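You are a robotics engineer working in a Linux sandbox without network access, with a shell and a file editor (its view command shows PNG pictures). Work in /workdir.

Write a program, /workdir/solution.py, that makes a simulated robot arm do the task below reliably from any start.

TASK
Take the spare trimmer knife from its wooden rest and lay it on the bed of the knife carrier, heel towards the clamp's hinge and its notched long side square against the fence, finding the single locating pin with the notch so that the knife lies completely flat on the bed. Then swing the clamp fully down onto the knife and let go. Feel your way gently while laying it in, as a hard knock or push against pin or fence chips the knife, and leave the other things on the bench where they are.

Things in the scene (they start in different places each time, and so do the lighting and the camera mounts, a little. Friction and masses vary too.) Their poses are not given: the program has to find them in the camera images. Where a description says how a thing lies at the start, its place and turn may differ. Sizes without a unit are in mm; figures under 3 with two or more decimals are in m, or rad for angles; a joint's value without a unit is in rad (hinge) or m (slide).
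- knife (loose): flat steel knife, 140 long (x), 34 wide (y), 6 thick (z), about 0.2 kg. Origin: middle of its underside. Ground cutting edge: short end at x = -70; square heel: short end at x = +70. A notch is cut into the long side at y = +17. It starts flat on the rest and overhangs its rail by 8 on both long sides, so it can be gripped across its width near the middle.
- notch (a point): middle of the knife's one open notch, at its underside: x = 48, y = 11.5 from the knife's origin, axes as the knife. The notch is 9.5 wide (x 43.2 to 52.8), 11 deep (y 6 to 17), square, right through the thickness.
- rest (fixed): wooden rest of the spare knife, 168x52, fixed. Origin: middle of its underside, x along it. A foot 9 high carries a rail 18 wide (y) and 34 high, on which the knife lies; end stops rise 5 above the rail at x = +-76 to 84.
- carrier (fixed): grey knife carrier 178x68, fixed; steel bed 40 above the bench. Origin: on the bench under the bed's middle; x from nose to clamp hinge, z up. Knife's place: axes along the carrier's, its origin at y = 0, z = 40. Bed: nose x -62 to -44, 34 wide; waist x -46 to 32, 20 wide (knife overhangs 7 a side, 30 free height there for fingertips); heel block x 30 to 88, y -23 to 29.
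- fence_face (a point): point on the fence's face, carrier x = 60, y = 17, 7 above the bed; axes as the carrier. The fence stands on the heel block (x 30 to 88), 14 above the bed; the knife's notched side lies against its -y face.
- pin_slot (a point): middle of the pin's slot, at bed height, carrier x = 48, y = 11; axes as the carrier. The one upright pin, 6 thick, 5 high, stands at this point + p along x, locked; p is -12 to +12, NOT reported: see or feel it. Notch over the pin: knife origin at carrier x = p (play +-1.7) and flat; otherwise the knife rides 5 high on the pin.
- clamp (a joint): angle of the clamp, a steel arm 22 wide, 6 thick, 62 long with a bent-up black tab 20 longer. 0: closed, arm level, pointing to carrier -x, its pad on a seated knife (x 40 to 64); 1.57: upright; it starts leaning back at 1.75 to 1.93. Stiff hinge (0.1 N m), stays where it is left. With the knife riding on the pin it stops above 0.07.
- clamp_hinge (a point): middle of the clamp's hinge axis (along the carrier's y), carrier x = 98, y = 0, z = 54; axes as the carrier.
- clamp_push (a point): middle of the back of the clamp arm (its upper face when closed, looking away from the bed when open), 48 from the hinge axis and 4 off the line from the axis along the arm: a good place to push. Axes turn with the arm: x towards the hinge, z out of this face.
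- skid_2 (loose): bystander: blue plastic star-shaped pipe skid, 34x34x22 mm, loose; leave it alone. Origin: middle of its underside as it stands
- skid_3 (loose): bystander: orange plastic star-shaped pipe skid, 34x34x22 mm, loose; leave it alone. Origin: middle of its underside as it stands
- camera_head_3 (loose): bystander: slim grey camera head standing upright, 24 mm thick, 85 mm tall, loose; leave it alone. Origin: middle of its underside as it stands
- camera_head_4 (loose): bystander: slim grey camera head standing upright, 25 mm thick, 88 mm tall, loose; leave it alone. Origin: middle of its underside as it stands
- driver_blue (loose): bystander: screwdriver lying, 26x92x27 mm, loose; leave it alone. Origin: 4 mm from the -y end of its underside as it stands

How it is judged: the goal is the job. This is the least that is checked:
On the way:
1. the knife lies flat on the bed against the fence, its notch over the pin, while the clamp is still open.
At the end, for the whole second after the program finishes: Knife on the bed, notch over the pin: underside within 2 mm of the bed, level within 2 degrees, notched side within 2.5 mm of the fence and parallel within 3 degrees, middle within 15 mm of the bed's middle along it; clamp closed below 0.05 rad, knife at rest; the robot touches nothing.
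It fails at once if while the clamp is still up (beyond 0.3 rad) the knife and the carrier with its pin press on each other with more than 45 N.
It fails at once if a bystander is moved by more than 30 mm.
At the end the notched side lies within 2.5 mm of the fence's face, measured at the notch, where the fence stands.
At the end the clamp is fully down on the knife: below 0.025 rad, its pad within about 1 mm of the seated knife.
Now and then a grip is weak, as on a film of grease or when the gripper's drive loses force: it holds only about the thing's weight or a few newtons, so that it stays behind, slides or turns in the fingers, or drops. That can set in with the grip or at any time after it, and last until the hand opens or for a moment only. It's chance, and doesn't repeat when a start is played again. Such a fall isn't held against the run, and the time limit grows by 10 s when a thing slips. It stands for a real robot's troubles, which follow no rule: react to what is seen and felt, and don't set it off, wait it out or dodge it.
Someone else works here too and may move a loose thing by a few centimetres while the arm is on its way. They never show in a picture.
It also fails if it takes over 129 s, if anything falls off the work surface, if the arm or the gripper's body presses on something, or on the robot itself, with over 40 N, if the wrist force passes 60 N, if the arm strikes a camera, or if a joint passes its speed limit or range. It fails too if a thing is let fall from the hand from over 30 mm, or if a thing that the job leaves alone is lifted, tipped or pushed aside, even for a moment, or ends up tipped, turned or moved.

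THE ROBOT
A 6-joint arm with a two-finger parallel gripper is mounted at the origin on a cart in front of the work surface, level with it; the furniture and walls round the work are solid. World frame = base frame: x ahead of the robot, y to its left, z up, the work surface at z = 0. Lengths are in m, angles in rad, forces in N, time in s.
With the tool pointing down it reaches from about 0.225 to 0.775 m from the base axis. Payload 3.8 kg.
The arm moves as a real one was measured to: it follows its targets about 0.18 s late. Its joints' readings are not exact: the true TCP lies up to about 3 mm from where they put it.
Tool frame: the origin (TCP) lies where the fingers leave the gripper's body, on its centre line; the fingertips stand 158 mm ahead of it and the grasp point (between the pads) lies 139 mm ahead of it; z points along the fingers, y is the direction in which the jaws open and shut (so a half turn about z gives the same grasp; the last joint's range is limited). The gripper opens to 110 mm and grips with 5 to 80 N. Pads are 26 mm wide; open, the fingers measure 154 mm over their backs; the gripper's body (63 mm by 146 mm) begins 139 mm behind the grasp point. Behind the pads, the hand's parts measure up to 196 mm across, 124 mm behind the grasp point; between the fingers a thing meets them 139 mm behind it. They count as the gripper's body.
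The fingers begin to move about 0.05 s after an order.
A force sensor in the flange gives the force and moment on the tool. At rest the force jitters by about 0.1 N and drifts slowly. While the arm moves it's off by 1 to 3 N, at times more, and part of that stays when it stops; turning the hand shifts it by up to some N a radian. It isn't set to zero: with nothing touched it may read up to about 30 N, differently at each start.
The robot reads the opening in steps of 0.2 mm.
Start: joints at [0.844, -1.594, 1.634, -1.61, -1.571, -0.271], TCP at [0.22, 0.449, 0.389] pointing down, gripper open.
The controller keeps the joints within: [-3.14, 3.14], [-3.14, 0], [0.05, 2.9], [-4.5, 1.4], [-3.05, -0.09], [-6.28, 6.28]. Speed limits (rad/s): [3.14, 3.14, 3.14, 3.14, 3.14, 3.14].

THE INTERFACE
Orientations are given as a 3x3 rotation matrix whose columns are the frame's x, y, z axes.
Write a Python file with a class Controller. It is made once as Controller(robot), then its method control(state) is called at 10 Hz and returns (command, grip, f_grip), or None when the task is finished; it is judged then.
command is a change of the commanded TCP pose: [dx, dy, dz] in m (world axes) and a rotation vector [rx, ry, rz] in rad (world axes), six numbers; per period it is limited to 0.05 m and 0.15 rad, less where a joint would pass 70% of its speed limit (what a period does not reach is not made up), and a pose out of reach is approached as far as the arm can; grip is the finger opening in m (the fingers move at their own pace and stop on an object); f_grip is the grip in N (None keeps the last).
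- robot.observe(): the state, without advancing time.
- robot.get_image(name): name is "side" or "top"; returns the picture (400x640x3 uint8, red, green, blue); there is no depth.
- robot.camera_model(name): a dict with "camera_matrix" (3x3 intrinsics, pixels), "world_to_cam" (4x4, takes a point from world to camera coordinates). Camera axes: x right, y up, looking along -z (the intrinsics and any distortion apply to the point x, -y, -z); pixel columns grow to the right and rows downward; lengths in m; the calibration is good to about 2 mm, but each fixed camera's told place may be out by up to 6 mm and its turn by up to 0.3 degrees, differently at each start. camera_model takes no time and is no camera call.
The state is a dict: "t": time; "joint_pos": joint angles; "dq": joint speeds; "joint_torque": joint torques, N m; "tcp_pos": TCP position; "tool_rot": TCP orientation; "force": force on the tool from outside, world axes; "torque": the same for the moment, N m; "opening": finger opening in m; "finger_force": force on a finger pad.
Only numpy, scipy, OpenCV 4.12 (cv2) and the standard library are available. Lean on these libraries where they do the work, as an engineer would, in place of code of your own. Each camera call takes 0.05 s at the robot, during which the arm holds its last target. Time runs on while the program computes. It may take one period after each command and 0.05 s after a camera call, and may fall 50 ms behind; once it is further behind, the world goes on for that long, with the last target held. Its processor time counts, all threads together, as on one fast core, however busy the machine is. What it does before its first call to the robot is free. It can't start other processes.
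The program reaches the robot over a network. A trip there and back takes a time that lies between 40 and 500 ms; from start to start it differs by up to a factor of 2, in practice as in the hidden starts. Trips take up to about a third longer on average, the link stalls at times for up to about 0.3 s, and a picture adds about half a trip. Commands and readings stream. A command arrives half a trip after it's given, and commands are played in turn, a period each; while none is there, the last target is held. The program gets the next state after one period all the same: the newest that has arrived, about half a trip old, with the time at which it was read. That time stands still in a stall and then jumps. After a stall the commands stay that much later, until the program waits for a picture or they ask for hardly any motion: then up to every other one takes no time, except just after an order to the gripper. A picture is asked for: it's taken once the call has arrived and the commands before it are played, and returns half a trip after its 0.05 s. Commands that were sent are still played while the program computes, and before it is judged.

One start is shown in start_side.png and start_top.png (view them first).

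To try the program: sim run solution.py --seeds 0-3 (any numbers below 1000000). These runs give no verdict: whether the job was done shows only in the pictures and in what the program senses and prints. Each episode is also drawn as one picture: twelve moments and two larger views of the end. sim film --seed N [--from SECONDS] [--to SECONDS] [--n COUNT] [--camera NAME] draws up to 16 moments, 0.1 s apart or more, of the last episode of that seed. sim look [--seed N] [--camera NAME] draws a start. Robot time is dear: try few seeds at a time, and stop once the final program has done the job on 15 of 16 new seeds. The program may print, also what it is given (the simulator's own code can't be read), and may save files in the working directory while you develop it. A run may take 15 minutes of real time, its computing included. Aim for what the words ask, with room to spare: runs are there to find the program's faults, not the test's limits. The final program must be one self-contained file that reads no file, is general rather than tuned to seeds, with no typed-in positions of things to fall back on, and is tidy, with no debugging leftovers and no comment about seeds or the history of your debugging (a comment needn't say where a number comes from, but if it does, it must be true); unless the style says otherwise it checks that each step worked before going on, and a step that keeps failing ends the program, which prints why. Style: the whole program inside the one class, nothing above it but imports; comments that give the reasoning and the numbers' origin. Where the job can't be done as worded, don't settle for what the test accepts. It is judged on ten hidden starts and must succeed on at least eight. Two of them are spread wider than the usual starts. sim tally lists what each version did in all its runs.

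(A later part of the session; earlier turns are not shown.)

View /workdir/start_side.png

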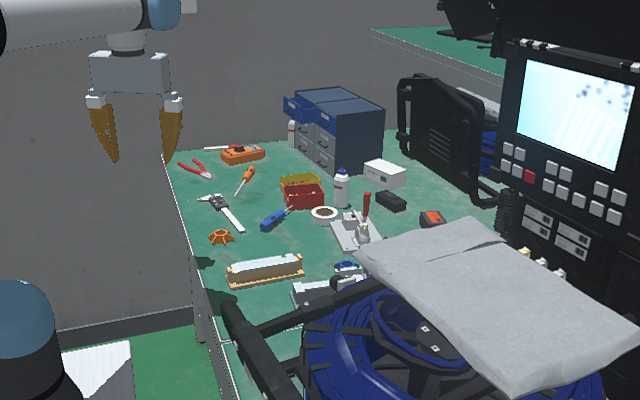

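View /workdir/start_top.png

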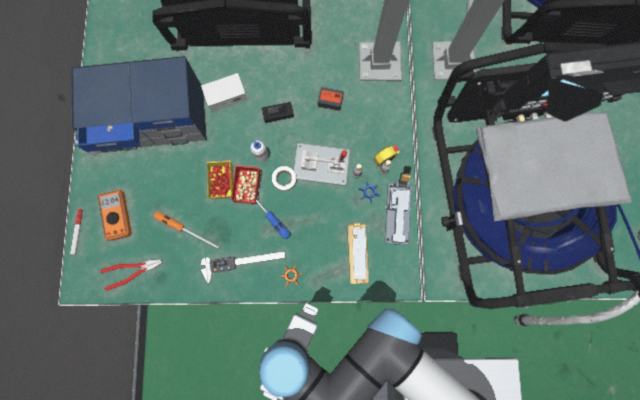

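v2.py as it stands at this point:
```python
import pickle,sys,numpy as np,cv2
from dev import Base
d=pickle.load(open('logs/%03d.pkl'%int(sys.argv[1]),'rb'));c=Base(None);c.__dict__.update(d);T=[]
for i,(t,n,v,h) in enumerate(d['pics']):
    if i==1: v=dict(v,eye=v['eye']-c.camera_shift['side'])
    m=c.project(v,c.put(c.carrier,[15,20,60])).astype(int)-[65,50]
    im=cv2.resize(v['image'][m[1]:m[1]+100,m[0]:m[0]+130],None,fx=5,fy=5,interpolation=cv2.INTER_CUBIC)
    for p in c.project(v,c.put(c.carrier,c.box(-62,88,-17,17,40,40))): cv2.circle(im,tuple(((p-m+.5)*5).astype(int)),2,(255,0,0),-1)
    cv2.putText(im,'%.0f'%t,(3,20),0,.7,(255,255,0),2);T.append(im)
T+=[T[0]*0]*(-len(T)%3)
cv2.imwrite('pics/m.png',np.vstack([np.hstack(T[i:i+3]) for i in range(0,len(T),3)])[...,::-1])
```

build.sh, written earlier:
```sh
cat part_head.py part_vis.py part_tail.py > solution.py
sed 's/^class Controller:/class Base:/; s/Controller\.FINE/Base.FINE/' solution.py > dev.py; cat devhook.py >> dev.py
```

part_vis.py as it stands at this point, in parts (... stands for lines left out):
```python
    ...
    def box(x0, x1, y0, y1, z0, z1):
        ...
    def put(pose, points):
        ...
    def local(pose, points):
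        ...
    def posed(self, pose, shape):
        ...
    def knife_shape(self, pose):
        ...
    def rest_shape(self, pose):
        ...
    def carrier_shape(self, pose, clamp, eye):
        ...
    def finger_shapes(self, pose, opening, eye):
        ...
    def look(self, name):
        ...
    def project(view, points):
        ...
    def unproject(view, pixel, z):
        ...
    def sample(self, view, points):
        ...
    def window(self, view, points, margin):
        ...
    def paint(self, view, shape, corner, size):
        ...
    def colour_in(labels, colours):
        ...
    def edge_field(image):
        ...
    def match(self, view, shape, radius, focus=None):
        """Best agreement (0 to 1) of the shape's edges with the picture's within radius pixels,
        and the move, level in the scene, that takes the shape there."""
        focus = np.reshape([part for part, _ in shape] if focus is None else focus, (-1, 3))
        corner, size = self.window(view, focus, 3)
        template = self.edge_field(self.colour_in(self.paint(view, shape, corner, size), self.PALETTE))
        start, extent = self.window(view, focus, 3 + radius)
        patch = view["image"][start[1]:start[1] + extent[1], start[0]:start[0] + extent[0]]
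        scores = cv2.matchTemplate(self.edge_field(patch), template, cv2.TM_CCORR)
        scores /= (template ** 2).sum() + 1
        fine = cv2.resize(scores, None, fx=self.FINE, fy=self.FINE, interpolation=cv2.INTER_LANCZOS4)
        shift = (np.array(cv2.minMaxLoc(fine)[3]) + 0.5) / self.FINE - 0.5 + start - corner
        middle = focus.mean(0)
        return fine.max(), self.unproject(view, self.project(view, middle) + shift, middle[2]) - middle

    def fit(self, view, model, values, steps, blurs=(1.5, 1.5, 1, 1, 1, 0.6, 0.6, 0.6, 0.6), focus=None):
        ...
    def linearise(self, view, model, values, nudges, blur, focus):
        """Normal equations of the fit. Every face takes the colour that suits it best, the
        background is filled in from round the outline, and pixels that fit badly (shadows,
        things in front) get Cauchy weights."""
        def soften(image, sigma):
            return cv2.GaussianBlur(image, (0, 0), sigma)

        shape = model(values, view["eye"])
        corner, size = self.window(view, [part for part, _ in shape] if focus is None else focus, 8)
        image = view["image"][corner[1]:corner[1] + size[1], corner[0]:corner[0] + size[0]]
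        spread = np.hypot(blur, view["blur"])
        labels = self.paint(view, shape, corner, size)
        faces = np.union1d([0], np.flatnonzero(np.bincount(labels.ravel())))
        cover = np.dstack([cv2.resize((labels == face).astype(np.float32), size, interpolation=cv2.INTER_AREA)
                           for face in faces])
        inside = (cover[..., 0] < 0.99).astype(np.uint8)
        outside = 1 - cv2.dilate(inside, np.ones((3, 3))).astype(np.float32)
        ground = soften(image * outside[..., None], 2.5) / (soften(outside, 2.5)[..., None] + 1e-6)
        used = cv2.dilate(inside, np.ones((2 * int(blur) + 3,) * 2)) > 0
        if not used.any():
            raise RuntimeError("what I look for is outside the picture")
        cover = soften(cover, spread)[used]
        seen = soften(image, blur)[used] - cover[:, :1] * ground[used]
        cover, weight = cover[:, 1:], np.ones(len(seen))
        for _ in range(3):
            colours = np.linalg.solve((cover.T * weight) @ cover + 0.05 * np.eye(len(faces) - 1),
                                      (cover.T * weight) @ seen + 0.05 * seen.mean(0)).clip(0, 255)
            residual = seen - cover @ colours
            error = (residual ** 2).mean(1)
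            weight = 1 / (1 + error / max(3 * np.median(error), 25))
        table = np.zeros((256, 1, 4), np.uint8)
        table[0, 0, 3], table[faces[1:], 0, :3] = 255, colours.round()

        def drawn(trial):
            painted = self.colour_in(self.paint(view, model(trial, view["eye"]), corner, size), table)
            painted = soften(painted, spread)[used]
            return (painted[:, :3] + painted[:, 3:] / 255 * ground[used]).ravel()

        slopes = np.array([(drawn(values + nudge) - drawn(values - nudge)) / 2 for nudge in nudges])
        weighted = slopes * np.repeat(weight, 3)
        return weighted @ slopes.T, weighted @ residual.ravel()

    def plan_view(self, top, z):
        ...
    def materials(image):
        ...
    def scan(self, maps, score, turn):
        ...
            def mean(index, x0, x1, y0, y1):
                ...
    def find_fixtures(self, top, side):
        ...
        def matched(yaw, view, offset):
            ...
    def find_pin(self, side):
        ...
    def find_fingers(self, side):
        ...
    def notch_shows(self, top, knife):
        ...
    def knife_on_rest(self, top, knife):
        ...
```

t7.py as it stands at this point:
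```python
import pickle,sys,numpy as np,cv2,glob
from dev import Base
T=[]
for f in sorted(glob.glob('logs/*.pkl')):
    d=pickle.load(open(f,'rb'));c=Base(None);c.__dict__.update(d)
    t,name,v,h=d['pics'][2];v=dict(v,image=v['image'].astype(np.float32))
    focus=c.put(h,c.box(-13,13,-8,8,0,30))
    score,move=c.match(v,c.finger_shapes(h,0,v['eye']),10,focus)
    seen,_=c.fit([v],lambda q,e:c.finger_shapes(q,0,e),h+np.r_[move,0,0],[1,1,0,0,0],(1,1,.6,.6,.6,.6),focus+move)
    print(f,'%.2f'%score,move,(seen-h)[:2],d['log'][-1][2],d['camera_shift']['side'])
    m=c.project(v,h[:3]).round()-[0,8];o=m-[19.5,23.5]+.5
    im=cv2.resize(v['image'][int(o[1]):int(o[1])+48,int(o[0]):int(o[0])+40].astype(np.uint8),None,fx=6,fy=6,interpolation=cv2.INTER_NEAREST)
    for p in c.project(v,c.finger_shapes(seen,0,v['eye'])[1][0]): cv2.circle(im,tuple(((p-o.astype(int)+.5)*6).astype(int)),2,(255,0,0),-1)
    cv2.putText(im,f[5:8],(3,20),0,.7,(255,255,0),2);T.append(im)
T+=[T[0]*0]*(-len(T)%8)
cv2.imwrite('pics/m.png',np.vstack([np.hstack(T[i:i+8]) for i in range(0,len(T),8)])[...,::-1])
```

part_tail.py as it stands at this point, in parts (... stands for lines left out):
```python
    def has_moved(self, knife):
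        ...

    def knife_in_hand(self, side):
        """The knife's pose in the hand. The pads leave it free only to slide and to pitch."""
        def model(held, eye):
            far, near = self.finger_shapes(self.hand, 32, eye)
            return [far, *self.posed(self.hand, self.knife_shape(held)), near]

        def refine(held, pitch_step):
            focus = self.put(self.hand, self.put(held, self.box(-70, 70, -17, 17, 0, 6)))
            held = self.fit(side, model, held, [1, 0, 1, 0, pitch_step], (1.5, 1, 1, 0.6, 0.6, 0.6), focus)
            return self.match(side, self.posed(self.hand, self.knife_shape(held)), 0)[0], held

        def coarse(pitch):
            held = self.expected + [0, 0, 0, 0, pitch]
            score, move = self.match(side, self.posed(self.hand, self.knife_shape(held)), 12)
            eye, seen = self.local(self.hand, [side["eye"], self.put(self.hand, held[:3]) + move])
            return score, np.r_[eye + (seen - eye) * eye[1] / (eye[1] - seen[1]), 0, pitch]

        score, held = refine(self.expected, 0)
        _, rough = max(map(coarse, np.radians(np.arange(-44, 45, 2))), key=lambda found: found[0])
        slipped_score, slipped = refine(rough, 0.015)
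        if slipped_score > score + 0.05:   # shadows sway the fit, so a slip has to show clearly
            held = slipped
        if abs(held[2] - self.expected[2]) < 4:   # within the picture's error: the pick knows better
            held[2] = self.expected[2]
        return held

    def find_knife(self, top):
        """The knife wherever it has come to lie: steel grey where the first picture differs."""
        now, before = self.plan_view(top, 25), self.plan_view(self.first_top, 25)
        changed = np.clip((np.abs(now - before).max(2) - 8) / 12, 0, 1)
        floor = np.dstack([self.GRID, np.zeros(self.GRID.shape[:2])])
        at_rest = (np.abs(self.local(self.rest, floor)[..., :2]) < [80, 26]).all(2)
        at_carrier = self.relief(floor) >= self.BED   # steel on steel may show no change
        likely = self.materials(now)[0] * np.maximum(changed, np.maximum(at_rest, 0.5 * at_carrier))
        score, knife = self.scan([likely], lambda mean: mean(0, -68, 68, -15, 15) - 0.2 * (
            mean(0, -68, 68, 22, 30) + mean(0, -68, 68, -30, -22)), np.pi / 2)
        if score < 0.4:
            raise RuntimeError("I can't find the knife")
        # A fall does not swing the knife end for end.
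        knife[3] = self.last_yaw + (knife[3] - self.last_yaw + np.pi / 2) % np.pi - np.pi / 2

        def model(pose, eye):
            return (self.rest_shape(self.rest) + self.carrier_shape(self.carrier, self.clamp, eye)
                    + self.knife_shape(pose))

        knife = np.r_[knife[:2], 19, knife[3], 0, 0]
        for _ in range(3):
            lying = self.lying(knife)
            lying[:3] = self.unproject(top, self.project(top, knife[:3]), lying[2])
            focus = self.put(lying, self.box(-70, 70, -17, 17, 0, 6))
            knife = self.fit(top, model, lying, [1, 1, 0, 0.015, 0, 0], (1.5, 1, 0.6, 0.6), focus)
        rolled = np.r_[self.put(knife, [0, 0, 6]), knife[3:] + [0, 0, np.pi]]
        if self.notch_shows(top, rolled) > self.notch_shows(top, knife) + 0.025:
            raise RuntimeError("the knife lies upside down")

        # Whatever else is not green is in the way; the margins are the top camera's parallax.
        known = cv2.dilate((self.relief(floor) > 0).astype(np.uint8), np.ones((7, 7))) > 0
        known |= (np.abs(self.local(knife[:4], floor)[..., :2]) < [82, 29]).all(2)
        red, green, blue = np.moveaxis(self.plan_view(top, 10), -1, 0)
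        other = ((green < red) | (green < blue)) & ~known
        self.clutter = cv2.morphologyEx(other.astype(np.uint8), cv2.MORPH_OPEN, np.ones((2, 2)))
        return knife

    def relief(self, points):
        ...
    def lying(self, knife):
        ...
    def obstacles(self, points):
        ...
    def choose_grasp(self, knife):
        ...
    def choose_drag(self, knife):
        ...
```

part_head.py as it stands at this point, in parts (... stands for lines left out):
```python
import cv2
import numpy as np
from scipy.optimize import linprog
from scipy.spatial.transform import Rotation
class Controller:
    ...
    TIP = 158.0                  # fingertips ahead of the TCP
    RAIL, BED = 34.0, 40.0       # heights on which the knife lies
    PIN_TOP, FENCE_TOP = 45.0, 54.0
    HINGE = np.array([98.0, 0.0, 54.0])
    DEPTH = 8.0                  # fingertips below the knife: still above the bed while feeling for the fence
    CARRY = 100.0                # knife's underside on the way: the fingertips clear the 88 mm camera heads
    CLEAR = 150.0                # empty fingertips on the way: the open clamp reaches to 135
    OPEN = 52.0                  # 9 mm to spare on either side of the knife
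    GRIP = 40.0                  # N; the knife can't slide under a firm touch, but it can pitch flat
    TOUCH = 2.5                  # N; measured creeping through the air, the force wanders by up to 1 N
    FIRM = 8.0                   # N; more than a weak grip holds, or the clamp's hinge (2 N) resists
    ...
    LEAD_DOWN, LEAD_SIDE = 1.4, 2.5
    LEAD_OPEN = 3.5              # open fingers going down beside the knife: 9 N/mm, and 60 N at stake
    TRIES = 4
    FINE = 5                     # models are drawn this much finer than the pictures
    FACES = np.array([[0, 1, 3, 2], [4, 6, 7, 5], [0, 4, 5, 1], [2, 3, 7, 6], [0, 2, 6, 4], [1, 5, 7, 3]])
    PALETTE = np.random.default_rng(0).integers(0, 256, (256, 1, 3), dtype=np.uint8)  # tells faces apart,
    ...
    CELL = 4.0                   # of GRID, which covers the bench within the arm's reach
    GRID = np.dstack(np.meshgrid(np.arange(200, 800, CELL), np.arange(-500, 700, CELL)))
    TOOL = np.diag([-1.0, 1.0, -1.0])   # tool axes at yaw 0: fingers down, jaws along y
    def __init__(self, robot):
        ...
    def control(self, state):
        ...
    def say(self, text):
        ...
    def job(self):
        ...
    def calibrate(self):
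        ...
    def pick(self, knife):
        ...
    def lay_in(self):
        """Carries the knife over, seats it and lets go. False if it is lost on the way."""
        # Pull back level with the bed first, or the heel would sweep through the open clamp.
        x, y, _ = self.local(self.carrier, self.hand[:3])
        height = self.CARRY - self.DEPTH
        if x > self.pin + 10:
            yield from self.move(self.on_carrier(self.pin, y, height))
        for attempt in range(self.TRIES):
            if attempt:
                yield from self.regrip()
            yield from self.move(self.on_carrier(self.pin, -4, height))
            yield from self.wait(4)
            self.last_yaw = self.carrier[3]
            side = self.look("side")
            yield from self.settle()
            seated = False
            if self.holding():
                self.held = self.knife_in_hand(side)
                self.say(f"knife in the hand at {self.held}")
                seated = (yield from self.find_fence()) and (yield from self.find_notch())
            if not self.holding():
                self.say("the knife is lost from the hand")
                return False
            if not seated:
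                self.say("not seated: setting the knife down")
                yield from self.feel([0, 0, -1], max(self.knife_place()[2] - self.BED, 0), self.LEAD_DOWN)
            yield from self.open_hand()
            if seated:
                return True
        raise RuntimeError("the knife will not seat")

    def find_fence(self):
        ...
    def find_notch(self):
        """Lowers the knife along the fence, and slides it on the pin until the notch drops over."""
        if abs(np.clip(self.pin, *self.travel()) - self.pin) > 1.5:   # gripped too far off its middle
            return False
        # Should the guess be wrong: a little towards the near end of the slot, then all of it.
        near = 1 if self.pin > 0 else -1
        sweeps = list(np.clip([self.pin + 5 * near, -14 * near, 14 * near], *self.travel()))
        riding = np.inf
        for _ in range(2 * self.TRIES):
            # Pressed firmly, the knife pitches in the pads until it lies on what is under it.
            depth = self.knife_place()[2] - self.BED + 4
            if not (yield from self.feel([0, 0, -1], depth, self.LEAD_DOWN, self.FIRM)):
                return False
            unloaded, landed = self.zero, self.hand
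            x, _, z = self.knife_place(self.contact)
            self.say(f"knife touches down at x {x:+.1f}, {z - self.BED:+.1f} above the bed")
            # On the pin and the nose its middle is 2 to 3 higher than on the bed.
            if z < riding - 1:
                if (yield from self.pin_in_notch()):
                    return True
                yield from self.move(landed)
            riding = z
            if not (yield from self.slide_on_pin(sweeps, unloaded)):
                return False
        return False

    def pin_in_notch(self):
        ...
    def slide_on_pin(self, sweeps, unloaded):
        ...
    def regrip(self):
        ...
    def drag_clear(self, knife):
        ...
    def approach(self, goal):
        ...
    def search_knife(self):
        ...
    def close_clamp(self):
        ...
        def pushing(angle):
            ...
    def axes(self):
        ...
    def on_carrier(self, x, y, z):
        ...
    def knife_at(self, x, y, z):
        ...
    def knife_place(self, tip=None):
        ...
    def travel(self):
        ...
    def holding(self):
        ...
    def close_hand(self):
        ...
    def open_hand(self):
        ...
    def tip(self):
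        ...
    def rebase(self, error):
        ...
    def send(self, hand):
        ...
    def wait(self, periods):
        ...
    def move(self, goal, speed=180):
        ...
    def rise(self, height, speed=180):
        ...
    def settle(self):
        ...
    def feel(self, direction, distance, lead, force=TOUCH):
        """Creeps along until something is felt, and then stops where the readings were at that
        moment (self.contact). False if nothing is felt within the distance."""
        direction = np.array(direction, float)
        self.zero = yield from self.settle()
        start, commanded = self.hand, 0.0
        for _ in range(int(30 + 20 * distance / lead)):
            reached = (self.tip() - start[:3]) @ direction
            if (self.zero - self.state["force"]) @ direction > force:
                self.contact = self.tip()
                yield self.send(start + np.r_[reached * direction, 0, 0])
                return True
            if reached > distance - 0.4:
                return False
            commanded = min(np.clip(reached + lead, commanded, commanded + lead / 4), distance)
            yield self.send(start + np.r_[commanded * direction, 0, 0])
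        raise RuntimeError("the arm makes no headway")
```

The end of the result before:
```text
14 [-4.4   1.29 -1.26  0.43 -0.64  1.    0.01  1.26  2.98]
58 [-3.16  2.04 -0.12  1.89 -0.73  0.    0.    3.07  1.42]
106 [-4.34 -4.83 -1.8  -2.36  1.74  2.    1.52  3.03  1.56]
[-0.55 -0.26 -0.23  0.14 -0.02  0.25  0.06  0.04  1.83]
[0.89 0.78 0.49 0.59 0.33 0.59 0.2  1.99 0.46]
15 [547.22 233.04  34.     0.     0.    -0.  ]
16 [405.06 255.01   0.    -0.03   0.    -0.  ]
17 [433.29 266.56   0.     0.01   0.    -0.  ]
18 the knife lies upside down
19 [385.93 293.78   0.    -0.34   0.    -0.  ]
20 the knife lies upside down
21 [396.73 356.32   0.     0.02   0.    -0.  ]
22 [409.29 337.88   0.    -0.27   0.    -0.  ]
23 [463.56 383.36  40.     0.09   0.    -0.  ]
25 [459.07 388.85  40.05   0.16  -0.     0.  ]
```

```bash
cd /workdir; sim run solution.py --seeds 106 | grep -v "drawn\|printed"; sim run solution.py --seeds 200-204 | tee r2.txt | grep -v "drawn\|printed\|calibrated"
```

```text
seed 106: ran (59.95 s, 0.68 s of it while the program computed)
  peaks (forces smoothed over 0.04 s; joint_speed as a share of its limit): {'wrist_N': 16.01, 'joint_speed': 0.2}
      0.0 s  carrier at [472.64 390.28   0.    -0.02], pin near -8.5, knife at [521.98 232.36  34.    -0.33]
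     10.9 s  hand calibrated, readings are off by [-0.6   1.61 -2.39]
     26.8 s  knife in the hand at [0.12 0.   8.   0.   0.  ]
     34.1 s  fence felt +1.7 from where it was seen
     58.1 s  stopped: the arm makes no headway
1 run
seed 200: stopped at 129.01 s: out of time (129.01 s, 1.99 s of it while the program computed)
  peaks (forces smoothed over 0.04 s; joint_speed as a share of its limit): {'wrist_N': 41.16, 'joint_speed': 0.36}
      0.0 s  carrier at [530.47 190.91   0.    -0.19], pin near +11.0, knife at [480.64 306.66  34.     0.14]
     24.2 s  knife in the hand at [ 13.04   0.   -22.92   0.    -0.23]
     32.3 s  not seated: setting the knife down
     44.3 s  the knife is lost from the hand
     47.2 s  knife found at [539.49 224.88  31.36  -1.34  -0.3   -0.13]
     64.9 s  knife in the hand at [-16.03   0.     1.48   0.    -0.16]
     70.5 s  fence felt -1.4 from where it was seen
     70.6 s  not seated: setting the knife down
     80.9 s  knife in the hand at [ 17.74   0.   -22.33   0.    -0.21]
     88.7 s  not seated: setting the knife down
    104.0 s  the knife is lost from the hand
    107.0 s  knife found at [541.6  186.81  40.06  -0.12   0.     0.  ]
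    117.8 s  the knife is not in the hand
    121.0 s  knife found at [542.28 186.74  40.06  -0.12   0.     0.  ]
seed 201: ran (55.83 s, 1.18 s of it while the program computed)
  peaks (forces smoothed over 0.04 s; joint_speed as a share of its limit): {'wrist_N': 20.17, 'joint_speed': 0.19}
      0.0 s  carrier at [416.2  220.85   0.     0.05], pin near -11.5, knife at [452.66 432.1   34.    -0.03]
     25.0 s  knife in the hand at [-0.76  0.    8.    0.    0.  ]
     30.9 s  fence felt -1.1 from where it was seen
     37.0 s  knife touches down at x -11.3, -0.2 above the bed
     39.6 s  pin felt in the notch at -12.5
     54.1 s  clamp stops -0.3 from its closed height
     54.1 s  done: knife seated, clamp down
seed 202: ran (58.83 s, 1.16 s of it while the program computed)
  peaks (forces smoothed over 0.04 s; joint_speed as a share of its limit): {'wrist_N': 17.01, 'joint_speed': 0.21}
      0.0 s  carrier at [470.36 217.56  -0.     0.11], pin near -3.0, knife at [440.79 399.22  34.     0.02]
     25.2 s  knife in the hand at [1.34 0.   8.   0.   0.  ]
     32.3 s  fence felt +1.7 from where it was seen
     38.6 s  knife touches down at x -2.6, +1.3 above the bed
     41.2 s  pin felt in the notch at -4.0
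     57.0 s  clamp stops -1.5 from its closed height
     57.0 s  done: knife seated, clamp down
seed 203: ran (92.22 s, 1.11 s of it while the program computed)
  peaks (forces smoothed over 0.04 s; joint_speed as a share of its limit): {'wrist_N': 21.0, 'joint_speed': 0.24}
      0.0 s  carrier at [409.2  177.68   0.    -0.16], pin near +1.0, knife at [434.03 429.58  34.    -0.35]
     29.7 s  knife in the hand at [0.73 0.   8.   0.   0.  ]
     37.4 s  fence felt -0.0 from where it was seen
     43.9 s  knife touches down at x +1.2, +2.3 above the bed
     72.0 s  knife touches down at x +7.2, -0.2 above the bed
     74.3 s  pin felt in the notch at +8.3
     90.3 s  clamp stops -0.4 from its closed height
     90.3 s  done: knife seated, clamp down
seed 204: ran (60.89 s, 0.98 s of it while the program computed)
  peaks (forces smoothed over 0.04 s; joint_speed as a share of its limit): {'wrist_N': 19.98, 'joint_speed': 0.18}
      0.0 s  carrier at [425.95 175.13   0.    -0.17], pin near -5.5, knife at [445.77 309.22  34.     0.07]
     25.9 s  knife in the hand at [1.65 0.   8.   0.   0.  ]
     33.3 s  fence felt +2.0 from where it was seen
     40.3 s  knife touches down at x -5.2, -0.2 above the bed
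     43.2 s  pin felt in the notch at -5.9
     59.1 s  clamp stops -0.5 from its closed height
     59.1 s  done: knife seated, clamp down
5 run
```

```bash
cd /workdir; grep -A4 "seed 200: s" r2.txt; sed 's/^STOP=1e9/STOP=25/' dev.py > dev_a.py; sim film --seed 200 --from 18 --to 48 --n 8; sim run dev_a.py --seeds 200; n=$(( $(ls logs | wc -l) - 1 )); python3 v2.py $n
```

View /workdir/pics/m.png

```text
seed 200: stopped at 129.01 s: out of time (129.01 s, 1.99 s of it while the program computed)
  peaks (forces smoothed over 0.04 s; joint_speed as a share of its limit): {'wrist_N': 41.16, 'joint_speed': 0.36}
  printed:
      0.0 s  carrier at [530.47 190.91   0.    -0.19], pin near +11.0, knife at [480.64 306.66  34.     0.14]
     10.2 s  hand calibrated, readings are off by [ 0.62  6.51 -2.2 ]
picture: /workdir/pics/part_2_200.png
seed 200: ran (27.79 s, 0.66 s of it while the program computed)
  peaks (forces smoothed over 0.04 s; joint_speed as a share of its limit): {'wrist_N': 16.02, 'joint_speed': 0.18}
  printed:
      0.0 s  carrier at [530.47 190.91   0.    -0.19], pin near +11.0, knife at [480.64 306.66  34.     0.14]
      9.9 s  hand calibrated, readings are off by [ 0.71  6.74 -2.37]
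     23.8 s  knife in the hand at [-1.46  0.    8.    0.    0.  ]
    logs/027.pkl
seed 200 drawn, picture: /workdir/pics/film_48_200.png
1 run
```

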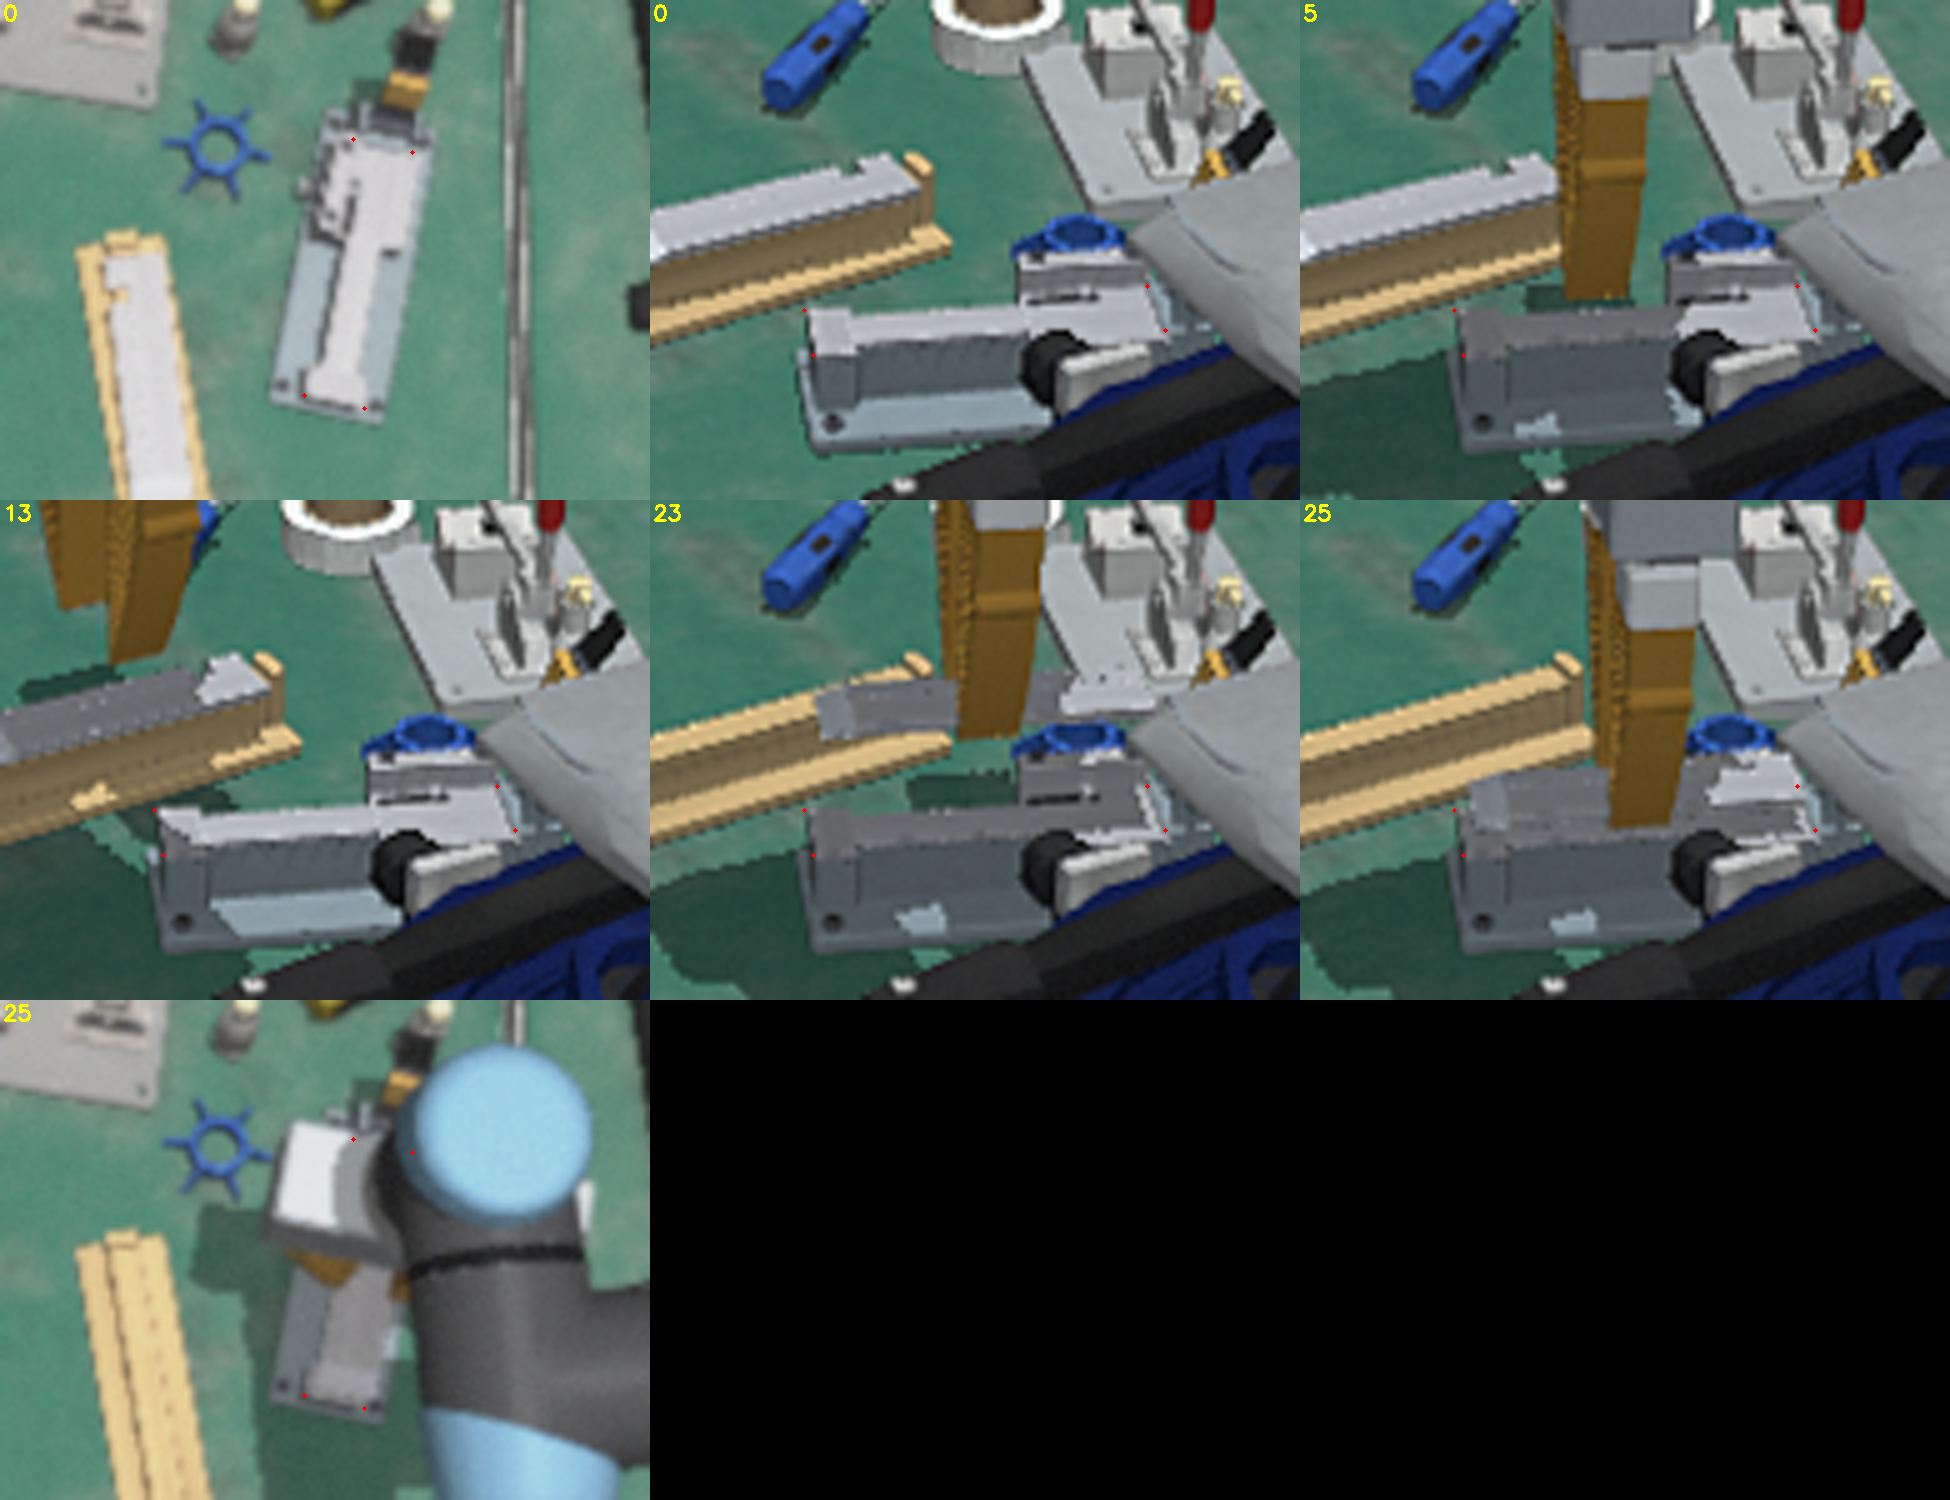

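```bash
cd /workdir; ls pics | grep _200; python3 - <<'E'
def rep(a,b):
    global s
    assert s.count(a)==1,a
    s=s.replace(a,b)
s=open('part_vis.py').read()
rep('''        patch = view["image"][start[1]:start[1] + extent[1], start[0]:start[0] + extent[0]]
        scores = cv2.matchTemplate(self.edge_field(patch), template, cv2.TM_CCORR)
''','''        patch = np.s_[start[1]:start[1] + extent[1], start[0]:start[0] + extent[0]]
        edges = self.edge_field(view["image"][patch])
        if "background" in view:   # edges that were there before don't count
            old = (edges * self.edge_field(view["background"][patch])).sum(2, keepdims=True)
            edges *= np.clip(1 - old, 0, 1)
        scores = cv2.matchTemplate(edges, template, cv2.TM_CCORR)
''')
open('part_vis.py','w').write(s)
E
sh build.sh; cat > t12.py <<'E'
import pickle,numpy as np,glob
from dev import Base
E=[]
for f in sorted(glob.glob('logs/*.pkl')):
    d=pickle.load(open(f,'rb'));c=Base(None);c.__dict__.update(d)
    for t,n,v,h in d['pics'][2:-2]:
        if n!='side' or abs(h[2]-92)>.1 or abs(c.local(c.carrier,h[:3])[1]+4)>.5: continue
        st=min(d['log'],key=lambda l:abs(l[0]['t']-t))[0]
        if not .018<st['opening']<.037: continue
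        v=dict(v,image=v['image'].astype(np.float32));c.hand=h
        if t<33: c.expected=np.array([0,0,8.,0,0])
        reg=c.knife_in_hand(v)
        v['background']=d['pics'][1][2]['image'].astype(np.float32)
        def coarse(p):
            held=c.expected+[0,0,0,0,p];sc,mv=c.match(v,c.posed(h,c.knife_shape(held)),12)
            eye,seen=c.local(h,[v['eye'],c.put(h,held[:3])+mv]);return [sc,*(eye+(seen-eye)*eye[1]/(eye[1]-seen[1]))[[0,2]],p]
        A=np.array([coarse(p) for p in np.radians(np.arange(-44,45,1))]);far=A[np.abs(A[:,3])>.1]
        print(f[5:8],'%.0f'%t,reg[[0,2,4]],A[44][:3],A[A[:,0].argmax()],far[far[:,0].argmax()])
        if t<33:E.append([reg[0],A[44][1]])
print(np.mean(E,0),np.std(E,0))
E
OMP_NUM_THREADS=1 python3 t12.py
```

```bash
cd /workdir; cp $(ls pics/film_*_200.png | sort -t_ -k2 -n | head -1) pics/m2.png
```

View /workdir/pics/m2.png

```text
film_47_200.png
film_48_200.png
part_2_200.png
000 24 [1.6 8.  0. ] [0.35 0.93 7.25] [0.35 1.37 6.62 0.02] [0.24 2.22 4.34 0.1 ]
001 23 [0.87 8.   0.  ] [0.4  0.28 6.57] [0.4  0.68 6.54 0.02] [0.28 0.72 2.29 0.1 ]
002 22 [-0.16  8.    0.  ] [ 0.3 -0.   8. ] [ 0.3  -0.    8.   -0.02] [ 0.27  1.51 24.63  0.28]
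003 23 [-2.  8.  0.] [0.3  0.92 5.24] [0.3  0.92 5.24 0.  ] [ 0.23  1.36  2.56 -0.1 ]
004 22 [-1.08  8.    0.  ] [ 0.27 -1.22  6.63] [ 0.28 -1.07 13.26  0.12] [ 0.28 -1.07 13.26  0.12]
005 24 [0.76 8.   0.  ] [0.38 1.37 7.3 ] [0.38 1.37 7.3  0.  ] [0.26 0.62 3.16 0.1 ]
006 26 [0.4 8.  0. ] [0.24 0.06 9.41] [0.24 0.06 9.41 0.  ] [ 0.19  1.86 -4.74 -0.28]
007 27 [1.17 8.   0.  ] [0.32 1.32 5.27] [ 0.32  1.3   4.74 -0.02] [ 0.25  1.24  3.16 -0.1 ]
008 25 [-0.4  8.   0. ] [0.21 0.39 7.39] [0.21 0.39 7.39 0.  ] [ 0.15 -0.52  1.97  0.1 ]
009 22 [0.73 8.   0.  ] [ 0.26 -0.98  8.76] [ 0.26 -0.98  8.76  0.  ] [ 0.19 -3.66  3.69  0.1 ]
009 50 [-0.46  8.   -0.04] [ 0.24 -1.5   8.36] [ 0.26 -1.48  8.88 -0.03] [ 0.23 -1.39 11.97 -0.1 ]
009 69 [-0.74  8.   -0.04] [ 0.23 -1.98  9.  ] [ 0.26 -1.97  9.51 -0.03] [ 0.22 -1.89 12.09 -0.1 ]
009 89 [0.81 8.   0.  ] [ 0.24 -0.5   8.12] [ 0.27 -0.47  9.15 -0.05] [ 0.24 -0.41 11.21 -0.1 ]
010 23 [0.3 8.  0. ] [0.34 0.38 7.05] [0.35 0.78 7.03 0.02] [ 0.24  1.73 -6.71 -0.23]
011 22 [0.5 8.  0. ] [0.35 0.8  8.46] [0.35 0.8  8.46 0.  ] [ 0.28  0.82  4.19 -0.1 ]
012 23 [0.34 8.   0.  ] [ 0.25 -1.48  8.88] [ 0.25 -1.48  8.88  0.  ] [  0.19 -17.95   9.76  -0.1 ]
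013 23 [0.76 8.   0.  ] [0.28 1.16 4.68] [0.29 0.74 5.26 0.02] [ 0.21  1.51  3.04 -0.1 ]
014 23 [1.12 8.   0.  ] [0.38 0.39 6.4 ] [0.38 0.39 6.4  0.  ] [0.24 1.17 3.19 0.1 ]
015 38 [-1.72  8.    0.  ] [0.25 0.5  7.87] [0.25 0.5  7.87 0.  ] [0.17 0.42 5.34 0.1 ]
016 46 [ 0.45 -0.52  0.  ] [ 0.36 -0.54 -2.04] [ 0.36 -0.54 -2.04 -0.02] [ 0.29 -0.66 -4.13 -0.1 ]
017 25 [-2.44 23.98 -0.31] [  0.19  -7.08 -20.93] [  0.25  19.28 -22.97  -0.19] [  0.25  19.28 -22.97  -0.19]
017 45 [ 0.92 -2.    0.01] [ 0.3   0.8  -1.49] [ 0.3   0.8  -1.49  0.  ] [ 0.2   0.21  0.92 -0.1 ]
019 40 [ 1.14 -0.47  0.  ] [ 0.32 -0.   -0.47] [ 0.32 -0.   -0.47  0.  ] [ 0.22 -0.02 -0.95 -0.1 ]
022 63 [-0.47 -0.76  0.  ] [ 0.37 -0.95 -1.74] [ 0.37 -0.95 -1.74  0.  ] [ 0.25 -0.72 -5.34 -0.1 ]
023 26 [3.06 8.   0.  ] [0.27 3.4  6.22] [0.27 3.4  6.22 0.  ] [0.21 4.67 1.7  0.1 ]
023 51 [1.85 8.   0.  ] [0.28 1.89 6.01] [0.28 1.89 6.01 0.  ] [0.21 3.19 2.02 0.1 ]
025 23 [1.05 8.   0.  ] [0.33 0.99 8.32] [0.33 0.99 8.32 0.  ] [ 0.25  3.49 -4.3  -0.24]
025 46 [0.04 8.   0.  ] [ 0.34 -0.    8.  ] [ 0.34 -0.    8.    0.  ] [ 0.24  2.5  -4.62 -0.24]
026 33 [-3.9  8.   0. ] [ 0.28 -4.71  6.05] [ 0.28 -5.17  6.11  0.02] [ 0.23 -6.65  4.24  0.1 ]
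027 23 [-1.46  8.    0.  ] [ 0.19 -0.4   6.57] [ 0.19 -0.4   6.57  0.  ] [  0.18  -3.44 -19.17   0.38]
[ 0.06 -0.18] [1.54 2.2 ]
```

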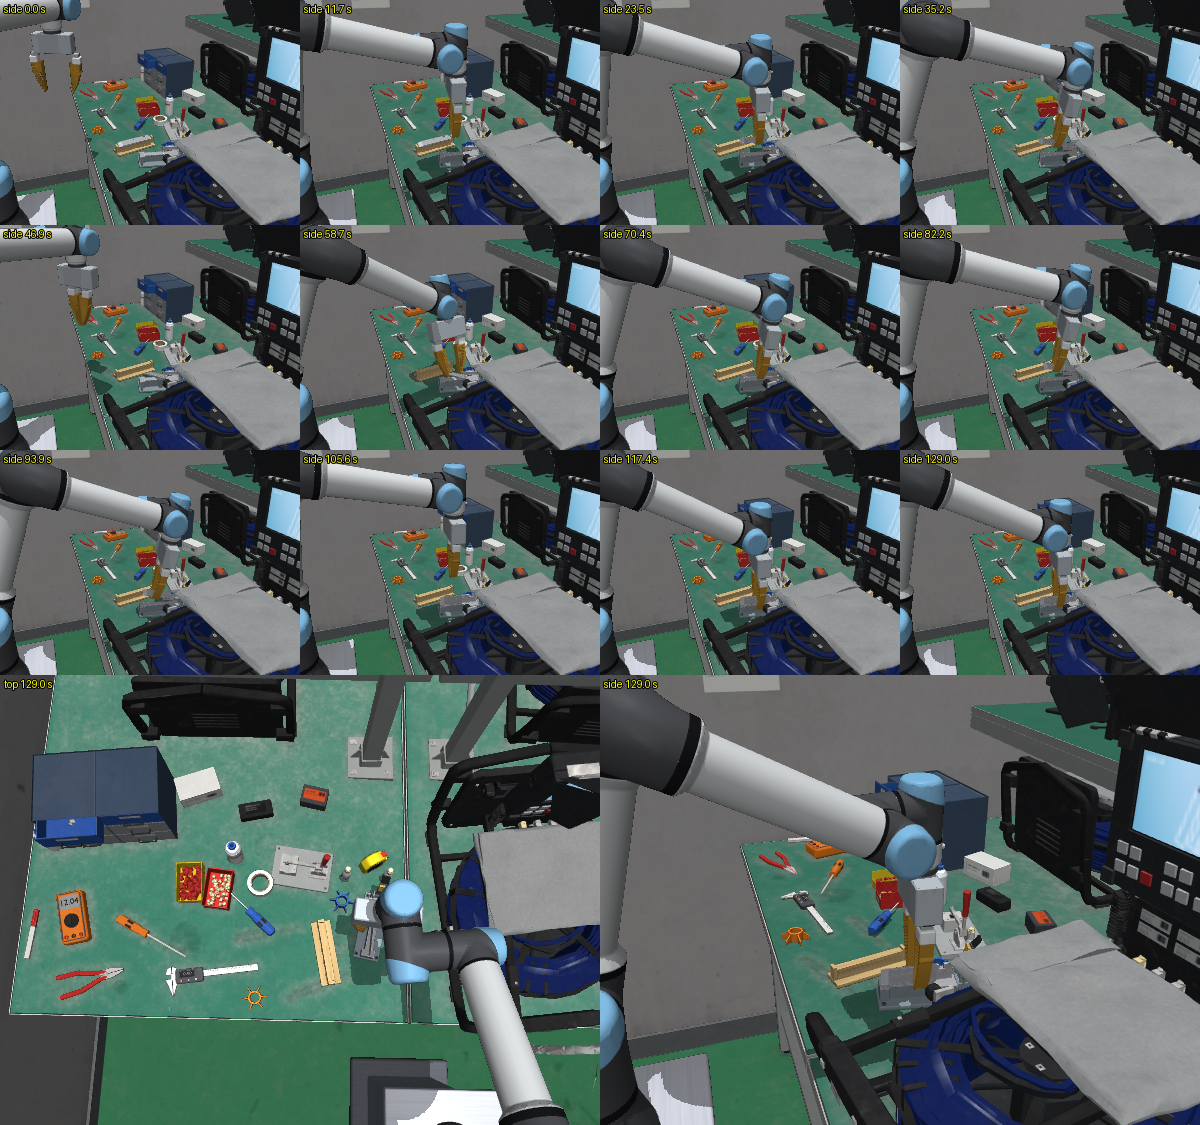

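```bash
cd /workdir; python3 - <<'E'
def rep(a,b):
    global s
    assert s.count(a)==1,a
    s=s.replace(a,b)
s=open('part_vis.py').read()
a=s.index("        patch = np.s_[");b=s.index("        scores /= ")
s=s[:a]+'''        patch = view["image"][start[1]:start[1] + extent[1], start[0]:start[0] + extent[0]]
        scores = cv2.matchTemplate(self.edge_field(patch), template, cv2.TM_CCORR)
'''+s[b:]
open('part_vis.py','w').write(s)
s=open('part_tail.py').read()
a=s.index("        def refine(held, pitch_step)");b=s.index("    def find_knife")
s=s[:a]+'''        def refine(held, pitch_step):
            focus = self.put(self.hand, self.put(held, self.box(-70, 70, -17, 17, 0, 6)))
            return self.fit(side, model, held, [1, 0, 1, 0, pitch_step], (1.5, 1, 1, 0.6, 0.6, 0.6), focus)

        def coarse(pitch):
            held = self.expected + [0, 0, 0, 0, pitch]
            _, move = self.match(side, self.posed(self.hand, self.knife_shape(held)), 6)
            eye, seen = self.local(self.hand, [side["eye"], self.put(self.hand, held[:3]) + move])
            return np.r_[eye + (seen - eye) * eye[1] / (eye[1] - seen[1]), 0, pitch]

        def credit(held):
            # Edges alone could be the rest's, behind: it must also be steel, and between the pads.
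            if not -6 < held[2] + held[0] * np.tan(held[4]) < self.expected[2] + 6:
                return -1
            face = [[[x, y, 6] for x in range(-65, 66, 5) if abs(x + held[0]) > 22] for y in (-12, -4, 4)]
            steel, _ = self.materials(self.sample(side, self.put(self.hand, self.put(held, face))))
            return self.match(side, self.posed(self.hand, self.knife_shape(held)), 0)[0] + 0.5 * steel.mean()

        # Shadows sway the fits, so a slip has to show clearly.
        level = refine(self.expected, 0)
        slipped = refine(max(map(coarse, np.radians(np.arange(-44, 45, 2))), key=credit), 0.015)
        held = max((self.expected, 0), (level, 0.02), (slipped, 0.07), key=lambda c: credit(c[0]) - c[1])[0].copy()
        if abs(held[2] - self.expected[2]) < 4:   # within the picture's error: the pick knows better
            held[2] = self.expected[2]
        return held

'''+s[b:]
s=s.replace("        held = max((self.expected, 0), (level, 0.02), (slipped, 0.07), key=lambda c: credit(c[0]) - c[1])[0].copy()\n",
"        held = slipped if credit(slipped) > credit(level) + 0.05 else level\n        if credit(held) < credit(self.expected) - 0.05:\n            return self.expected\n")
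open('part_tail.py','w').write(s)
s=open('part_head.py').read()
rep("yield from self.feel([0, 0, -1], max(self.knife_place()[2] - self.BED, 0), self.LEAD_DOWN)",
    "yield from self.feel([0, 0, -1], max(self.hand[2] - self.BED + self.DEPTH, 0), self.LEAD_DOWN)")
rep('''        # Should the guess be wrong: a little towards the near end of the slot, then all of it.
''','''        # Should the guess be wrong: to the near end of the slot, then to the far one.
''')
rep("[self.pin + 5 * near, -14 * near, 14 * near]","[14 * near, -14 * near]")
a=s.index("        start, commanded = self.hand, 0.0");b=s.index("    # ---",a) if "    # ---" in s[a:] else len(s)
s=s[:a]+'''        start, commanded, waited = self.hand, 0.0, 0
        for _ in range(int(40 + 20 * distance / lead)):
            reached = (self.tip() - start[:3]) @ direction
            if (self.zero - self.state["force"]) @ direction > force:
                self.contact = self.tip()
                yield self.send(start + np.r_[reached * direction, 0, 0])
                return True
            # A load just under the force keeps the arm short of the end, so that is timed too.
            waited += commanded >= distance
            if reached > distance - 0.4 or waited > 15:
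                return False
            commanded = min(np.clip(reached + lead, commanded, commanded + lead / 4), distance)
            yield self.send(start + np.r_[commanded * direction, 0, 0])
        raise RuntimeError("the arm makes no headway")

'''+s[b:]
open('part_head.py','w').write(s)
E
sh build.sh; cat > t12.py <<'E'
import pickle,numpy as np,glob,time,cv2
from dev import Base
rng=np.random.default_rng(0)
for f in sorted(glob.glob('logs/*.pkl')):
    d=pickle.load(open(f,'rb'));c=Base(None);c.__dict__.update(d)
    for t,n,v,h in d['pics'][2:-2]:
        if n!='side' or abs(h[2]-92)>.1 or abs(c.local(c.carrier,h[:3])[1]+4)>.5 or (f[5:8]=='017' and t<30): continue
        st=min(d['log'],key=lambda l:abs(l[0]['t']-t))[0]
        if not .018<st['opening']<.037: continue
        v=dict(v,image=v['image'].astype(np.float32));c.hand=h
        if t<34: c.expected=np.array([0,0,8.,0,0])
        t0=time.time();a=c.knife_in_hand(v);t0=time.time()-t0
        # same picture, hand believed pitched and lower: the knife then appears slipped
        c.hand=h+[0,0,5,0,-.2];b=c.knife_in_hand(v)
        print(f[5:8],'%.0f'%t,a[[0,2,4]],b[[0,2,4]],'%.1f'%t0)
E
OMP_NUM_THREADS=1 python3 t12.py
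```

```text
000 24 [1.6 8.  0. ] [2.39 2.34 0.2 ] 1.2
001 23 [0.87 8.   0.  ] [1.24 1.47 0.21] 0.6
002 22 [-0.16  8.    0.  ] [0.28 2.68 0.19] 0.7
003 23 [-2.  8.  0.] [-3.16  2.    0.2 ] 0.8
004 22 [-1.08  8.    0.  ] [-0.42  3.35  0.23] 0.7
005 24 [0.76 8.   0.  ] [1.34 2.69 0.19] 0.7
006 26 [0.4 8.  0. ] [1.34 8.   0.2 ] 0.8
007 27 [1.17 8.   0.  ] [-0.95  0.06  0.18] 0.6
008 25 [-0.4  8.   0. ] [0.86 2.59 0.21] 0.9
009 22 [0.73 8.   0.  ] [0.13 3.99 0.18] 0.8
009 50 [1.37 8.   0.  ] [0.1  3.98 0.15] 0.6
009 69 [-0.74  8.   -0.04] [-0.09  8.    0.15] 0.7
009 89 [0.81 8.   0.  ] [1.36 3.98 0.14] 0.7
010 23 [0.3 8.  0. ] [0.82 2.54 0.2 ] 1.1
011 22 [0.5 8.  0. ] [1.15 3.59 0.21] 1.3
012 23 [0.34 8.   0.  ] [-1.42  8.    0.18] 0.7
013 23 [0.76 8.   0.  ] [ 1.38 -0.07  0.2 ] 0.6
014 23 [1.12 8.   0.  ] [1.43 1.72 0.19] 1.1
015 38 [-1.72  8.    0.  ] [-1.82  8.    0.18] 1.3
016 46 [ 0.45 -0.52  0.  ] [ 0.   -0.52  0.  ] 0.6
017 45 [ 0.93 -0.73  0.  ] [ 0.   -0.73  0.  ] 1.1
019 40 [ 1.14 -0.47  0.  ] [ 0.53 -0.47  0.  ] 1.1
022 63 [-0.47 -0.76  0.  ] [-0.4  -0.76  0.  ] 0.8
023 26 [3.06 8.   0.  ] [3.47 1.05 0.19] 0.7
023 51 [1.85 8.   0.  ] [2.08 1.22 0.2 ] 0.9
025 23 [1.05 8.   0.  ] [1.68 2.48 0.21] 0.8
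025 46 [0.04 8.   0.  ] [0.74 2.7  0.21] 0.7
026 33 [-3.9  8.   0. ] [-4.11  1.87  0.22] 0.7
027 23 [-1.46  8.    0.  ] [-1.78  1.31  0.18] 1.2
```

```bash
cd /workdir; for s in 200 106; do sim run solution.py --seeds $s | grep -v "drawn\|printed"; done; sim run solution.py --seeds 300-304 | tee r3.txt | grep -v "drawn\|printed\|calibrated"
```

```text
seed 200: ran (55.93 s, 0.76 s of it while the program computed)
  peaks (forces smoothed over 0.04 s; joint_speed as a share of its limit): {'wrist_N': 15.48, 'joint_speed': 0.18}
      0.0 s  carrier at [530.47 190.91   0.    -0.19], pin near +11.0, knife at [480.64 306.66  34.     0.14]
      9.9 s  hand calibrated, readings are off by [ 0.62  6.5  -2.19]
     23.7 s  knife in the hand at [-1.  0.  8.  0.  0.]
     29.8 s  fence felt -1.5 from where it was seen
     36.3 s  knife touches down at x +11.2, -0.2 above the bed
     39.2 s  pin felt in the notch at +9.8
     54.1 s  clamp stops -0.6 from its closed height
     54.1 s  done: knife seated, clamp down
1 run
seed 106: ran (61.83 s, 0.86 s of it while the program computed)
  peaks (forces smoothed over 0.04 s; joint_speed as a share of its limit): {'wrist_N': 16.03, 'joint_speed': 0.2}
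      0.0 s  carrier at [472.64 390.28   0.    -0.02], pin near -8.5, knife at [521.98 232.36  34.    -0.33]
     10.9 s  hand calibrated, readings are off by [-1.08 -0.22 -2.39]
     26.8 s  knife in the hand at [0.33 0.   8.   0.   0.  ]
     34.8 s  fence felt +3.1 from where it was seen
     42.0 s  knife touches down at x -8.3, -0.2 above the bed
     44.3 s  pin felt in the notch at -7.5
     60.0 s  clamp stops -0.3 from its closed height
     60.0 s  done: knife seated, clamp down
1 run
seed 300: ran (64.38 s, 0.88 s of it while the program computed)
  peaks (forces smoothed over 0.04 s; joint_speed as a share of its limit): {'wrist_N': 16.64, 'joint_speed': 0.2}
      0.0 s  carrier at [513.04 175.09   0.    -0.14], pin near +6.0, knife at [435.8  299.2   34.     0.29]
     27.4 s  knife in the hand at [0.6 0.  8.  0.  0. ]
     35.3 s  fence felt +0.7 from where it was seen
     42.1 s  knife touches down at x +6.3, +2.1 above the bed
     44.8 s  pin felt in the notch at +5.7
     62.5 s  clamp stops -1.5 from its closed height
     62.5 s  done: knife seated, clamp down
seed 301: ran (56.73 s, 0.72 s of it while the program computed)
  peaks (forces smoothed over 0.04 s; joint_speed as a share of its limit): {'wrist_N': 17.01, 'joint_speed': 0.25}
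      0.0 s  carrier at [421.91 340.69  -0.     0.26], pin near +5.0, knife at [515.31 169.49  34.    -0.26]
     24.7 s  knife in the hand at [-0.28  0.    8.    0.    0.  ]
     31.8 s  fence felt +2.9 from where it was seen
     38.0 s  knife touches down at x +5.2, -0.1 above the bed
     40.4 s  pin felt in the notch at +5.3
     55.0 s  clamp stops -0.4 from its closed height
     55.0 s  done: knife seated, clamp down
seed 302: ran (55.74 s, 0.93 s of it while the program computed)
  peaks (forces smoothed over 0.04 s; joint_speed as a share of its limit): {'wrist_N': 15.12, 'joint_speed': 0.37}
      0.0 s  carrier at [484.14 393.57   0.    -0.05], pin near -7.0, knife at [456.56 245.34  34.     0.71]
     23.9 s  knife in the hand at [0.45 0.   8.   0.   0.  ]
     30.6 s  fence felt +0.8 from where it was seen
     36.8 s  knife touches down at x -6.7, -0.2 above the bed
     39.2 s  pin felt in the notch at -7.1
     54.0 s  clamp stops -0.5 from its closed height
     54.0 s  done: knife seated, clamp down
seed 303: ran (56.37 s, 1.16 s of it while the program computed)
  peaks (forces smoothed over 0.04 s; joint_speed as a share of its limit): {'wrist_N': 15.82, 'joint_speed': 0.18}
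      0.0 s  carrier at [466.62 294.67  -0.    -0.14], pin near +2.0, knife at [492.01 180.58  34.    -0.2 ]
     24.3 s  knife in the hand at [0.45 0.   8.   0.   0.  ]
     31.8 s  fence felt +4.0 from where it was seen
     37.9 s  knife touches down at x +2.2, -0.1 above the bed
     40.2 s  pin felt in the notch at +2.4
     54.6 s  clamp stops -0.2 from its closed height
     54.6 s  done: knife seated, clamp down
seed 304: ran (64.13 s, 0.62 s of it while the program computed)
  peaks (forces smoothed over 0.04 s; joint_speed as a share of its limit): {'wrist_N': 20.45, 'joint_speed': 0.22}
      0.0 s  carrier at [390.46 228.11   0.     0.07], pin near -9.5, knife at [472.62 367.03  34.    -0.14]
     27.8 s  knife in the hand at [1.89 0.   8.   0.   0.  ]
     35.2 s  fence felt +0.4 from where it was seen
     43.0 s  knife touches down at x -9.1, -0.2 above the bed
     45.6 s  pin felt in the notch at -8.8
     62.2 s  clamp stops -0.3 from its closed height
     62.2 s  done: knife seated, clamp down
5 run
```

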